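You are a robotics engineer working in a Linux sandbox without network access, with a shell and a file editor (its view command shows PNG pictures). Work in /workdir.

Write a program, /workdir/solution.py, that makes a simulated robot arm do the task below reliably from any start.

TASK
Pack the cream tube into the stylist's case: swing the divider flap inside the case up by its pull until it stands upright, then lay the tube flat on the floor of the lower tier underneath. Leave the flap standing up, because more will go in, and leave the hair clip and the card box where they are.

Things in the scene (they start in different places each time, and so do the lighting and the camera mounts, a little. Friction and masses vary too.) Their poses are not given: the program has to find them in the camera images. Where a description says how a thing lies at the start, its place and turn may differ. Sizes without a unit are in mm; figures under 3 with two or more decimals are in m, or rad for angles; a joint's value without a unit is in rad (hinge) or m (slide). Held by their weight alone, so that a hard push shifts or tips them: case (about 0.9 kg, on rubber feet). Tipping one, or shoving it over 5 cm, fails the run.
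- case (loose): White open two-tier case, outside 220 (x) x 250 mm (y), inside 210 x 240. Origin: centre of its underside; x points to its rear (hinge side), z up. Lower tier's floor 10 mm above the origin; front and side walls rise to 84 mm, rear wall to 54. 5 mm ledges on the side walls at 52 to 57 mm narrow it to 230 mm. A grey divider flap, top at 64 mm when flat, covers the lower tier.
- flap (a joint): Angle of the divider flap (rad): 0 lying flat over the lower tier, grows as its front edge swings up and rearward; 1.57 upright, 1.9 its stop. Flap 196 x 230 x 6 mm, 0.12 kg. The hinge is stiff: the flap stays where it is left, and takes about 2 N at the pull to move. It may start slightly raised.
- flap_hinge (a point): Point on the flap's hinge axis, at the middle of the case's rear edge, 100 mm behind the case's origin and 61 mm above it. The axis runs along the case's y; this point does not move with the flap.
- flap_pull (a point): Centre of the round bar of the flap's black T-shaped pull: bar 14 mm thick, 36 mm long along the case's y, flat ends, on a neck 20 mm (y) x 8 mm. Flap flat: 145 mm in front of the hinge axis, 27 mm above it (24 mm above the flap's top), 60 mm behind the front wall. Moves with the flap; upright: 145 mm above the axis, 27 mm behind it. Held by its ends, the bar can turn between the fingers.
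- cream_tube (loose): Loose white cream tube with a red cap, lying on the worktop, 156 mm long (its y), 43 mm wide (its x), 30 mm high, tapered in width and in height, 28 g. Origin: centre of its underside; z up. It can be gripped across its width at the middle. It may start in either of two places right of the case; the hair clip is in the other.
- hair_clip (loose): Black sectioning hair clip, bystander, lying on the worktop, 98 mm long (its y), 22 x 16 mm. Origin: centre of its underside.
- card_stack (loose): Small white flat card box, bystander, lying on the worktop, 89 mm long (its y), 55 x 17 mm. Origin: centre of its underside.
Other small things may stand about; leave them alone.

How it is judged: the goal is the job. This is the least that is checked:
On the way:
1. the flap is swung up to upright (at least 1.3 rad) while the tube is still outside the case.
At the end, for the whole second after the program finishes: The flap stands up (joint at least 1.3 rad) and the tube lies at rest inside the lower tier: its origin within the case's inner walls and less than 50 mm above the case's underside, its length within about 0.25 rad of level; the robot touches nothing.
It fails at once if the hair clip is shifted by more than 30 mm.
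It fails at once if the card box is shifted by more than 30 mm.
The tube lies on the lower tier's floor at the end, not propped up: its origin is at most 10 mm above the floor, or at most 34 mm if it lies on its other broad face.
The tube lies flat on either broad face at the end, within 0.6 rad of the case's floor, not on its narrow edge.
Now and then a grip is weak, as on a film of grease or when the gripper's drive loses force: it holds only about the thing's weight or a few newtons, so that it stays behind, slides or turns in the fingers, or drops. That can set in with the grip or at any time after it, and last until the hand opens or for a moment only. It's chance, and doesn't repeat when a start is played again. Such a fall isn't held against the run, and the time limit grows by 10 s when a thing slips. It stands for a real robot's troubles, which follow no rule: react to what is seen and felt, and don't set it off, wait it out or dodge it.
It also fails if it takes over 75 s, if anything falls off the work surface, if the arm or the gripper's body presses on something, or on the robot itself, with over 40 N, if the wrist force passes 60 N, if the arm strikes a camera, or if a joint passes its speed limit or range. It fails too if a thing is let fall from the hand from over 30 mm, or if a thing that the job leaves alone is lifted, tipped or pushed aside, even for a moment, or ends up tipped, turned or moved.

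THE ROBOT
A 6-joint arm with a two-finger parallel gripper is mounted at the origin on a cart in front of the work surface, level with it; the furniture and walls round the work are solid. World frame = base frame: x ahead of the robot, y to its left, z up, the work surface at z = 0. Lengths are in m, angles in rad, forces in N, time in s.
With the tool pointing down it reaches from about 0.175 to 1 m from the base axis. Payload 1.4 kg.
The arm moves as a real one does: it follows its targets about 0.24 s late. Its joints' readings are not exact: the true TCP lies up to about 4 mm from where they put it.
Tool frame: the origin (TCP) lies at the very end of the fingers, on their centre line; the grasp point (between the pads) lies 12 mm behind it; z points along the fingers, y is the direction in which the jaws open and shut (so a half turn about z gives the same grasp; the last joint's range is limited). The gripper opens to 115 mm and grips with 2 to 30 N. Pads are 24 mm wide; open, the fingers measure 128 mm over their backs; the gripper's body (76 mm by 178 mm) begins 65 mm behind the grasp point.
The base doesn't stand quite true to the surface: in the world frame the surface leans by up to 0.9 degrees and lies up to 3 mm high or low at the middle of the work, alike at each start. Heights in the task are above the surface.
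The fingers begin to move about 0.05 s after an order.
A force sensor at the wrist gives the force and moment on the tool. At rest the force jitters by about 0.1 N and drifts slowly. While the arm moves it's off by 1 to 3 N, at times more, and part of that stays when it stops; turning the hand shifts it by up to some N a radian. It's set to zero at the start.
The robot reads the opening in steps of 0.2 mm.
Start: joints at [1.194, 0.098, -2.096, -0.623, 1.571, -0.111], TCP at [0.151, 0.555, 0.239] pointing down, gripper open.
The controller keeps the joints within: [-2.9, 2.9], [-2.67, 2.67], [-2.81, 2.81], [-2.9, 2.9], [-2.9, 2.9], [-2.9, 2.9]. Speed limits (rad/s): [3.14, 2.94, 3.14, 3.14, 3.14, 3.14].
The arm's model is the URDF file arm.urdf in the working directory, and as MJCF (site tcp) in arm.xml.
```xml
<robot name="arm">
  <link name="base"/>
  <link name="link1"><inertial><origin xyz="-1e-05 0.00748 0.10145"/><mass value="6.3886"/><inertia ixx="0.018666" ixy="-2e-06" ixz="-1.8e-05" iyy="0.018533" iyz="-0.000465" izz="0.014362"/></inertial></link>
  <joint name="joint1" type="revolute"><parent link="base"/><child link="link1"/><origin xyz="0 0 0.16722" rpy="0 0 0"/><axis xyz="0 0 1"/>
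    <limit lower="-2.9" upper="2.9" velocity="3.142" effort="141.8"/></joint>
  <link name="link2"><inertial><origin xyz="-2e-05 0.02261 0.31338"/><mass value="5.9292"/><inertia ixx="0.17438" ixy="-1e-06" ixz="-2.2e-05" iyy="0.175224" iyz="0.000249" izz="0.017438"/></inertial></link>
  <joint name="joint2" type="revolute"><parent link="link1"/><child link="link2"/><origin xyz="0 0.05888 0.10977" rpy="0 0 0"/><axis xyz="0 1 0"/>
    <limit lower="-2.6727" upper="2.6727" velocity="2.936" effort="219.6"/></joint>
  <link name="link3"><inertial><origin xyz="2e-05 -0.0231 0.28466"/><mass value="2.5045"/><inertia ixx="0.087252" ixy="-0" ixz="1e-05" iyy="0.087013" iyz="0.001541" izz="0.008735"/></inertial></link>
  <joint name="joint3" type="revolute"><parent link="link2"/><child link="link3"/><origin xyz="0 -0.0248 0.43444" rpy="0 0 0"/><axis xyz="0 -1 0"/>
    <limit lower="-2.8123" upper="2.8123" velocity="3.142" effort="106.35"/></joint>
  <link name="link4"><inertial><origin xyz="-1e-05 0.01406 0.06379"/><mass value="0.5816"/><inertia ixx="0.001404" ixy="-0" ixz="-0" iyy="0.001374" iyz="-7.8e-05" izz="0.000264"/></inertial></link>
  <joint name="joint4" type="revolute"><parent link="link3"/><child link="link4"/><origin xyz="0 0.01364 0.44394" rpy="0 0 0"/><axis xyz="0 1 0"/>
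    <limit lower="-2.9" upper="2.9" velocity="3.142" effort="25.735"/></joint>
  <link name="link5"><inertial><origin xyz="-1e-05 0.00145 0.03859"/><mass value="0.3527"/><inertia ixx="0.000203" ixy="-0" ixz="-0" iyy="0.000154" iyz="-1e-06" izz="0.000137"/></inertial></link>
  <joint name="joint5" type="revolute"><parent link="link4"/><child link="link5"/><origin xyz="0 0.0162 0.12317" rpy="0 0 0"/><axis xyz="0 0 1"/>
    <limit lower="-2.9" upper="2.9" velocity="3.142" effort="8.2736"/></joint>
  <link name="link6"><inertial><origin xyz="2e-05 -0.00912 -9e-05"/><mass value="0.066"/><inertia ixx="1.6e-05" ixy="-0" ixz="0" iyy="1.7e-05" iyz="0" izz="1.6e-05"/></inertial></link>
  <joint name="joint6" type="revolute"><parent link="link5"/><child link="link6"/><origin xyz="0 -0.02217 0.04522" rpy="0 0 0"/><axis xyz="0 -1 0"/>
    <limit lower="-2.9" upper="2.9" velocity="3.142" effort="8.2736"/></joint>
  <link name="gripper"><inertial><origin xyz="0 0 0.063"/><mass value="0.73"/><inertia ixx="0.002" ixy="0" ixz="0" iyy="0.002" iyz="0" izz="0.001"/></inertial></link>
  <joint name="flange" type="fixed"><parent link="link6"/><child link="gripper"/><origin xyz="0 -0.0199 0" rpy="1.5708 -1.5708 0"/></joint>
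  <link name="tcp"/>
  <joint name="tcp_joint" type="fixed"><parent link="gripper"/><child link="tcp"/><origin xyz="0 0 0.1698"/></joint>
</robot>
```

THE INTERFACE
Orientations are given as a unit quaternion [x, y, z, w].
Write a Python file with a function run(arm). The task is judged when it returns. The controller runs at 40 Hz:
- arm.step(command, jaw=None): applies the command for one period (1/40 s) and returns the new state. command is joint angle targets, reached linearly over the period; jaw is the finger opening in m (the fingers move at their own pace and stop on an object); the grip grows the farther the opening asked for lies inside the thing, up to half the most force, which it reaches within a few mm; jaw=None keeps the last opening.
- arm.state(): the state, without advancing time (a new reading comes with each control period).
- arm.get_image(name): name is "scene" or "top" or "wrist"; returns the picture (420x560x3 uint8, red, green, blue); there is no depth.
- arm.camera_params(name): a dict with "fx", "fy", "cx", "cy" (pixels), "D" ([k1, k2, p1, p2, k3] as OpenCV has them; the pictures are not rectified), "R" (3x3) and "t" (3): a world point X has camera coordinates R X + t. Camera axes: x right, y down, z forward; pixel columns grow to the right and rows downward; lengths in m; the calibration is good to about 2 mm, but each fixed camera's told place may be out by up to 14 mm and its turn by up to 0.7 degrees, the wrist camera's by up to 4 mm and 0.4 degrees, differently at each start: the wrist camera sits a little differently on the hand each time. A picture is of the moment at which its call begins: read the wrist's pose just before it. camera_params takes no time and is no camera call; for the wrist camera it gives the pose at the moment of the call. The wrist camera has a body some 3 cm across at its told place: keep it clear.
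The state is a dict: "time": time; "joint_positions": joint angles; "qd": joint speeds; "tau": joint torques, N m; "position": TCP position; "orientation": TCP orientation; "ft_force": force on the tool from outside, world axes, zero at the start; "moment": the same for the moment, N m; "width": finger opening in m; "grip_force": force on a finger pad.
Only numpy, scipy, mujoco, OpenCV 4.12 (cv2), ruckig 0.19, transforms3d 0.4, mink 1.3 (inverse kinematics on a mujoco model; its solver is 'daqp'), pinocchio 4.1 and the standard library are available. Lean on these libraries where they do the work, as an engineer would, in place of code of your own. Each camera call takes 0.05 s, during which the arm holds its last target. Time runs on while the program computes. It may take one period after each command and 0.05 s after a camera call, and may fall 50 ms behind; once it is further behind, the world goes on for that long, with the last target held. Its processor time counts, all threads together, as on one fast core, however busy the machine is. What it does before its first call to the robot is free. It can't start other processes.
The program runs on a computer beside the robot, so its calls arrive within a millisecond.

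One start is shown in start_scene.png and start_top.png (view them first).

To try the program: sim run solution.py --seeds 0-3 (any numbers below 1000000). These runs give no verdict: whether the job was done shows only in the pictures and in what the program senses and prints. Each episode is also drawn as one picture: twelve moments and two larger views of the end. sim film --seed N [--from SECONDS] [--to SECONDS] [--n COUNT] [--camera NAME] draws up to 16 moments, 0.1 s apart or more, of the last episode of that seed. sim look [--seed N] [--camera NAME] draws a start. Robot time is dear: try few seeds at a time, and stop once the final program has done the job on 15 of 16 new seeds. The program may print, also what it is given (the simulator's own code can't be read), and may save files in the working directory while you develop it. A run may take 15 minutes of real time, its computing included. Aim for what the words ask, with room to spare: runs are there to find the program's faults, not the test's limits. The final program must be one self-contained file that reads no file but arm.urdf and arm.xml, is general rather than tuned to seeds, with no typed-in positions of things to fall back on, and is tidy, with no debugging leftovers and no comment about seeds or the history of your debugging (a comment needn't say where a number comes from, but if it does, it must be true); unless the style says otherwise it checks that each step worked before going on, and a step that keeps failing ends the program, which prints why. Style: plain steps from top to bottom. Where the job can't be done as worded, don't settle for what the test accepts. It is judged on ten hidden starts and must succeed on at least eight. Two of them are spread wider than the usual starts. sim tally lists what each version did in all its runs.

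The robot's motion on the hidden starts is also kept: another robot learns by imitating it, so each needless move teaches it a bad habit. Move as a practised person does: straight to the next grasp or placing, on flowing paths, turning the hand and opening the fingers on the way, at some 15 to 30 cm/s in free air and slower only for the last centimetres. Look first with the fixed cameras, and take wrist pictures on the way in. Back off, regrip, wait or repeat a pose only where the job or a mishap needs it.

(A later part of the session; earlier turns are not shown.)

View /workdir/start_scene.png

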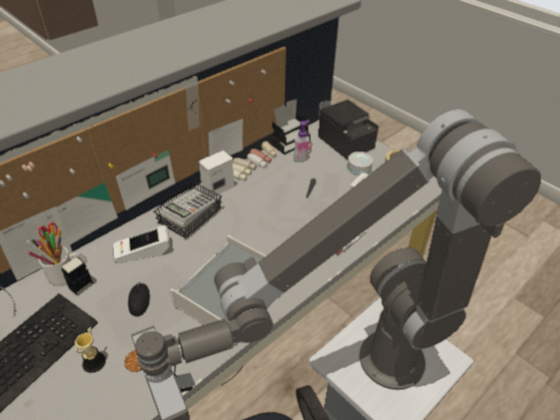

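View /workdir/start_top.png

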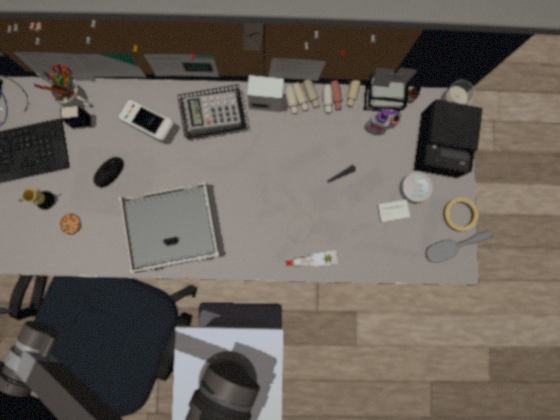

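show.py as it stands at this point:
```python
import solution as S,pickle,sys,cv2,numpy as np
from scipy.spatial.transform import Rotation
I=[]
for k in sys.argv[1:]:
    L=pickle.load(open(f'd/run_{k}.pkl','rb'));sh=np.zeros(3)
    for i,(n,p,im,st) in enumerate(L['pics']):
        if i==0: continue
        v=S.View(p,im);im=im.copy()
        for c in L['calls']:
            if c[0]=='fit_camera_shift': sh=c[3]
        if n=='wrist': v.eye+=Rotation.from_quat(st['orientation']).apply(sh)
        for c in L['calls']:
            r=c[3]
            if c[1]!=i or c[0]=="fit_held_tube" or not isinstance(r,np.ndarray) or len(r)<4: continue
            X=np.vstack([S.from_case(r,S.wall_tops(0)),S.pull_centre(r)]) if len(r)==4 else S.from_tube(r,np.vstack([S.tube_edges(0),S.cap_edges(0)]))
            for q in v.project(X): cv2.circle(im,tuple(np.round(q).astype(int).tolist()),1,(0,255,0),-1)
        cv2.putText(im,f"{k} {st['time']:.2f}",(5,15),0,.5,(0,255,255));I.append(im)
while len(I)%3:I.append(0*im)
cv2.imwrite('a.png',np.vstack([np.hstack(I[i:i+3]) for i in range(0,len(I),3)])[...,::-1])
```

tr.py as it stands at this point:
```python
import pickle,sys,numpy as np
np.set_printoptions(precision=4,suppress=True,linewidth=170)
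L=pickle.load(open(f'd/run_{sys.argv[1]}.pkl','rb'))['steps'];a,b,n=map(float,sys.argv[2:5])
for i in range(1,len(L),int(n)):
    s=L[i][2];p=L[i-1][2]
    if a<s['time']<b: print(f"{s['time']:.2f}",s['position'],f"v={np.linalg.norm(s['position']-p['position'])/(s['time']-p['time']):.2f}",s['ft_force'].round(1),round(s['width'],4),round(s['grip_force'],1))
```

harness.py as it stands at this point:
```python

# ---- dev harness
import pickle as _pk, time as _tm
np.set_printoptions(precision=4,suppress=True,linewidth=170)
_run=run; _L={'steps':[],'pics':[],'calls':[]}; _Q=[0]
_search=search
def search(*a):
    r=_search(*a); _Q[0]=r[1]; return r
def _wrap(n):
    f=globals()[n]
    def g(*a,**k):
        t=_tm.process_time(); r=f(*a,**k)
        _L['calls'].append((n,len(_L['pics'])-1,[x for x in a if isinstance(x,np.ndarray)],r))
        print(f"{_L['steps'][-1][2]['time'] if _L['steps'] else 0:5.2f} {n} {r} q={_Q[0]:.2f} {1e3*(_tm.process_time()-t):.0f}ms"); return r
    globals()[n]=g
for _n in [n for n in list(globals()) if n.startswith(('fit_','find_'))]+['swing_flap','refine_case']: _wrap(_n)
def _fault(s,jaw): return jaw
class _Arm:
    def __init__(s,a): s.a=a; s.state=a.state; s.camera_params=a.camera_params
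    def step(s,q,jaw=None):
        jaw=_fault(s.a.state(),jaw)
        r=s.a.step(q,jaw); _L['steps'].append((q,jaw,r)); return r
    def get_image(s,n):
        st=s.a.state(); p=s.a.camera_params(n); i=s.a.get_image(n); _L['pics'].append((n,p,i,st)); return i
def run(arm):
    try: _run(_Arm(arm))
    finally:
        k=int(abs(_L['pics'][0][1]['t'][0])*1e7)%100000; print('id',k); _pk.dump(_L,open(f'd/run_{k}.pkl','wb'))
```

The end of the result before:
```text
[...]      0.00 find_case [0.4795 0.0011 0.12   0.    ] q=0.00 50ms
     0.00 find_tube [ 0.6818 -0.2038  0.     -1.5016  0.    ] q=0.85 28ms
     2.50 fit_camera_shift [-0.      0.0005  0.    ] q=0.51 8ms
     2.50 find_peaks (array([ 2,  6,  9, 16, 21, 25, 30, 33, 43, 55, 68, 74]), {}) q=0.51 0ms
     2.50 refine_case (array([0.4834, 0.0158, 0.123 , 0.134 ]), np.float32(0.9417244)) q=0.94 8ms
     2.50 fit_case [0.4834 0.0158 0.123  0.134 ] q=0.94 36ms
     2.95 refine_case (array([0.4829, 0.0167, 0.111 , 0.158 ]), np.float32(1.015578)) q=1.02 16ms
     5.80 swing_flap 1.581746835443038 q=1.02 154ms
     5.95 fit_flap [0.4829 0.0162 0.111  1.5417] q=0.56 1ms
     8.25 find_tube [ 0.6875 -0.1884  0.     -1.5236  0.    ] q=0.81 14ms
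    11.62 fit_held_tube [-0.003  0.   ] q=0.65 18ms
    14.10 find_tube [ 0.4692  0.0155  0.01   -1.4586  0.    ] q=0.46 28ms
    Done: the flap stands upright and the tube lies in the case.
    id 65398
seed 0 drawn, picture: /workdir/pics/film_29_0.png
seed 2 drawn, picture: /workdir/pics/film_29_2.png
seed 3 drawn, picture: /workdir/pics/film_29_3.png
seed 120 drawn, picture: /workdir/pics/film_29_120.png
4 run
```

```bash
cd /workdir; sed -i "s/startswith(('fit_','find_'))/startswith(('fit_','find_c','find_t'))/" harness.py; python3 show.py 30099 65398; python3 tr.py 30099 2.9 6.6 3;python3 tr.py 30099 9 10 3; python3 tr.py 30099 12.3 13.5 3
```

View /workdir/a.png

View /workdir/pics/film_29_120.png

```text
2.98 [0.4452 0.1296 0.1255] v=0.07 [-0.  -0.5  0.2] 0.0661 0.0
3.05 [0.4456 0.1297 0.1202] v=0.07 [-0.2 -0.9  0.3] 0.0661 0.0
3.12 [0.4459 0.1297 0.1146] v=0.08 [-0.1 -0.3 -0. ] 0.0661 0.0
3.20 [0.4458 0.1298 0.109 ] v=0.07 [-0.4 -0.5  0.2] 0.0661 0.0
3.27 [0.4454 0.13   0.1045] v=0.05 [-0.1 -0.3 -0.6] 0.0661 0.0
3.35 [0.4453 0.1302 0.102 ] v=0.03 [ 0.3 -0.6  0.2] 0.0648 0.0
3.42 [0.4455 0.1304 0.101 ] v=0.01 [ 0.1 -0.3  0.1] 0.0562 0.0
3.50 [0.4458 0.1306 0.1008] v=0.00 [-0.  -0.4  0.2] 0.0448 0.0
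3.58 [0.4458 0.1312 0.1007] v=0.00 [-0.2  1.8  0.2] 0.0359 15.0
3.65 [0.4458 0.1312 0.1005] v=0.00 [-1.   1.3  0.9] 0.0359 15.0
3.73 [0.4457 0.1312 0.1003] v=0.00 [-1.1  1.7  1.1] 0.0359 15.0
3.80 [0.4457 0.1312 0.1003] v=0.00 [ 2.   2.5 -0.6] 0.0359 15.0
3.88 [0.4455 0.1309 0.1011] v=0.02 [ 2.4  1.  -2.8] 0.0359 15.0
3.95 [0.4468 0.1308 0.105 ] v=0.07 [-0.7  2.1 -3. ] 0.0359 15.0
4.03 [0.4496 0.1305 0.1117] v=0.11 [-3.6  0.9 -2.6] 0.0359 15.0
4.10 [0.4544 0.13   0.1204] v=0.14 [-4.3 -0.1 -1.6] 0.0359 15.0
4.17 [0.4606 0.1294 0.1298] v=0.15 [-6.2  0.3 -0.8] 0.0359 15.0
4.25 [0.4677 0.1287 0.1392] v=0.16 [-4.3  0.1 -0.4] 0.0359 15.0
4.33 [0.4755 0.128  0.1481] v=0.16 [-4.4 -0.3 -0. ] 0.0359 15.0
4.40 [0.4839 0.1272 0.1565] v=0.16 [-6.2 -0.   0.8] 0.0359 15.0
4.47 [0.4929 0.1263 0.1644] v=0.16 [-6.6  0.8  2.3] 0.0359 15.0
4.55 [0.5027 0.1253 0.1721] v=0.17 [-7.1 -0.2  3.6] 0.0359 15.0
4.62 [0.5132 0.1241 0.1792] v=0.17 [-7.8 -1.7  6.3] 0.0359 15.0
4.70 [0.5242 0.1229 0.1853] v=0.17 [-7.8 -1.9  8.9] 0.0359 15.0
4.78 [0.5356 0.1217 0.1905] v=0.17 [-6.6 -1.7  9. ] 0.0359 15.0
4.85 [0.5474 0.1204 0.1948] v=0.17 [-6.7 -1.2  9.8] 0.0359 15.0
4.92 [0.5594 0.119  0.1981] v=0.17 [-6.7 -2.2 10.6] 0.0359 15.0
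5.00 [0.5715 0.1176 0.2004] v=0.17 [-5.6 -2.2  9.7] 0.0359 15.0
5.08 [0.5836 0.1162 0.2017] v=0.16 [-3.6 -1.9 11.1] 0.0359 15.0
5.15 [0.5948 0.1149 0.202 ] v=0.14 [-3.1 -2.5 11.8] 0.0359 15.0
5.22 [0.6039 0.1138 0.2017] v=0.11 [-1.4 -1.7 11.9] 0.0359 15.0
5.30 [0.61   0.1131 0.2011] v=0.07 [-1.2 -0.9 12. ] 0.0359 15.0
5.38 [0.6135 0.1127 0.2007] v=0.04 [-1.1 -0.3 12.1] 0.0359 15.0
5.45 [0.6152 0.1125 0.2005] v=0.02 [-1.  -0.6 11.8] 0.0359 15.0
5.53 [0.6161 0.1124 0.2004] v=0.01 [-1.4 -0.5 11.4] 0.0359 15.0
5.60 [0.6166 0.1123 0.2003] v=0.01 [-1.1 -0.3 11.1] 0.0359 15.0
5.67 [0.6164 0.1123 0.1997] v=0.03 [ 0.1 -0.3  0.1] 0.037 0.0
5.75 [0.615  0.1122 0.1975] v=0.03 [-0.2 -0.5 -0.4] 0.0456 0.0
5.88 [0.6144 0.1121 0.1955] v=0.01 [-0.2 -0.5  0.2] 0.0617 0.0
5.95 [0.6143 0.1121 0.195 ] v=0.00 [-0.4 -0.1  0. ] 0.0604 0.0
6.03 [0.6141 0.112  0.1949] v=0.01 [-0.2 -0.   0.2] 0.06 0.0
6.10 [0.6132 0.1119 0.1957] v=0.03 [-0.3  0.  -0.8] 0.06 0.0
6.17 [0.6129 0.1118 0.2006] v=0.09 [-0.1  0.2 -0.6] 0.06 0.0
6.25 [0.6134 0.1118 0.2105] v=0.15 [-0.4 -1.  -0.4] 0.06 0.0
6.33 [0.6142 0.1119 0.2241] v=0.19 [-0.3  0.2 -0.5] 0.06 0.0
6.40 [0.6148 0.1115 0.2392] v=0.20 [-0.6 -0.5 -0.4] 0.06 0.0
6.47 [0.6151 0.1099 0.254 ] v=0.19 [0.6 0.8 0.8] 0.06 0.0
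6.55 [0.6148 0.1055 0.2665] v=0.17 [0.8 0.2 0. ] 0.06 0.0
9.07 [ 0.5437 -0.2478  0.0188] v=0.07 [-0.5 -0.1 -0.1] 0.06 0.0
9.15 [ 0.543  -0.2475  0.0144] v=0.05 [ 0.1 -0.6 -0.5] 0.06 0.0
9.22 [ 0.5429 -0.2474  0.012 ] v=0.02 [ 0.  -0.1 -0.8] 0.06 0.0
9.30 [ 0.5432 -0.2476  0.0111] v=0.01 [-0.1 -0.2 -0.1] 0.0536 0.0
9.38 [ 0.5435 -0.2478  0.0109] v=0.00 [-0.2  0.   0.2] 0.0428 0.0
9.45 [ 0.5436 -0.2479  0.0107] v=0.00 [-0.8  0.3  1.7] 0.0333 15.0
9.53 [ 0.5438 -0.248   0.0107] v=0.00 [-1.5  0.4  3.6] 0.0333 15.0
9.60 [ 0.5439 -0.248   0.0107] v=0.00 [-1.7  0.7  4.5] 0.0333 15.0
9.68 [ 0.5439 -0.248   0.0107] v=0.00 [ 0.3 -0.4  1.5] 0.0333 15.0
9.75 [ 0.543  -0.2475  0.0115] v=0.03 [ 0.  -0.3 -0.9] 0.0333 15.0
9.82 [ 0.5423 -0.2472  0.016 ] v=0.08 [ 0.1 -0.5 -1.7] 0.0333 15.0
9.90 [ 0.5422 -0.2471  0.0256] v=0.15 [-0.3 -0.4 -1.2] 0.0333 15.0
9.97 [ 0.5426 -0.2473  0.0395] v=0.20 [ 0.  -0.7 -0.1] 0.0333 15.0
12.35 [0.4699 0.1205 0.0574] v=0.18 [-0.2  0.2 -0.3] 0.0333 15.0
12.43 [0.4692 0.1204 0.0461] v=0.14 [-0.3  0.6 -0.3] 0.0333 15.0
12.50 [0.4685 0.1203 0.0377] v=0.10 [ 0.1 -1.  -0.7] 0.0333 15.0
12.57 [0.4683 0.1203 0.0317] v=0.07 [ 0.  -0.  -0.9] 0.0333 15.0
12.65 [0.4689 0.1204 0.0271] v=0.06 [-0.2 -0.3  0.2] 0.0333 15.0
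12.72 [0.4692 0.1204 0.0231] v=0.05 [ 0.5 -0.4  0.1] 0.0333 15.0
12.80 [0.4691 0.1204 0.0199] v=0.04 [-0.2  0.3 -0.3] 0.0333 15.0
12.88 [0.469  0.1204 0.0179] v=0.02 [-0.5  0.3 -0.1] 0.0333 15.0
12.95 [0.469  0.1204 0.017 ] v=0.01 [-1.7 -0.7  4.2] 0.0333 14.9
13.03 [0.4695 0.1204 0.0169] v=0.00 [-0.   0.   0.5] 0.0344 0.0
13.10 [0.4693 0.1204 0.0164] v=0.01 [-0.1  0.   0.1] 0.043 0.0
13.18 [0.4691 0.1205 0.016 ] v=0.00 [-0.3 -0.2  0.2] 0.0542 0.0
13.25 [0.469  0.1205 0.0157] v=0.00 [-0.4  0.   0.2] 0.0587 0.0
13.32 [0.4689 0.1206 0.0159] v=0.00 [-0.2 -0.  -0.1] 0.0598 0.0
13.40 [0.4685 0.1205 0.0173] v=0.03 [-0.1 -0.3 -0.5] 0.06 0.0
13.47 [0.468  0.1204 0.0223] v=0.09 [ 0.1 -0.  -0.7] 0.06 0.0
```

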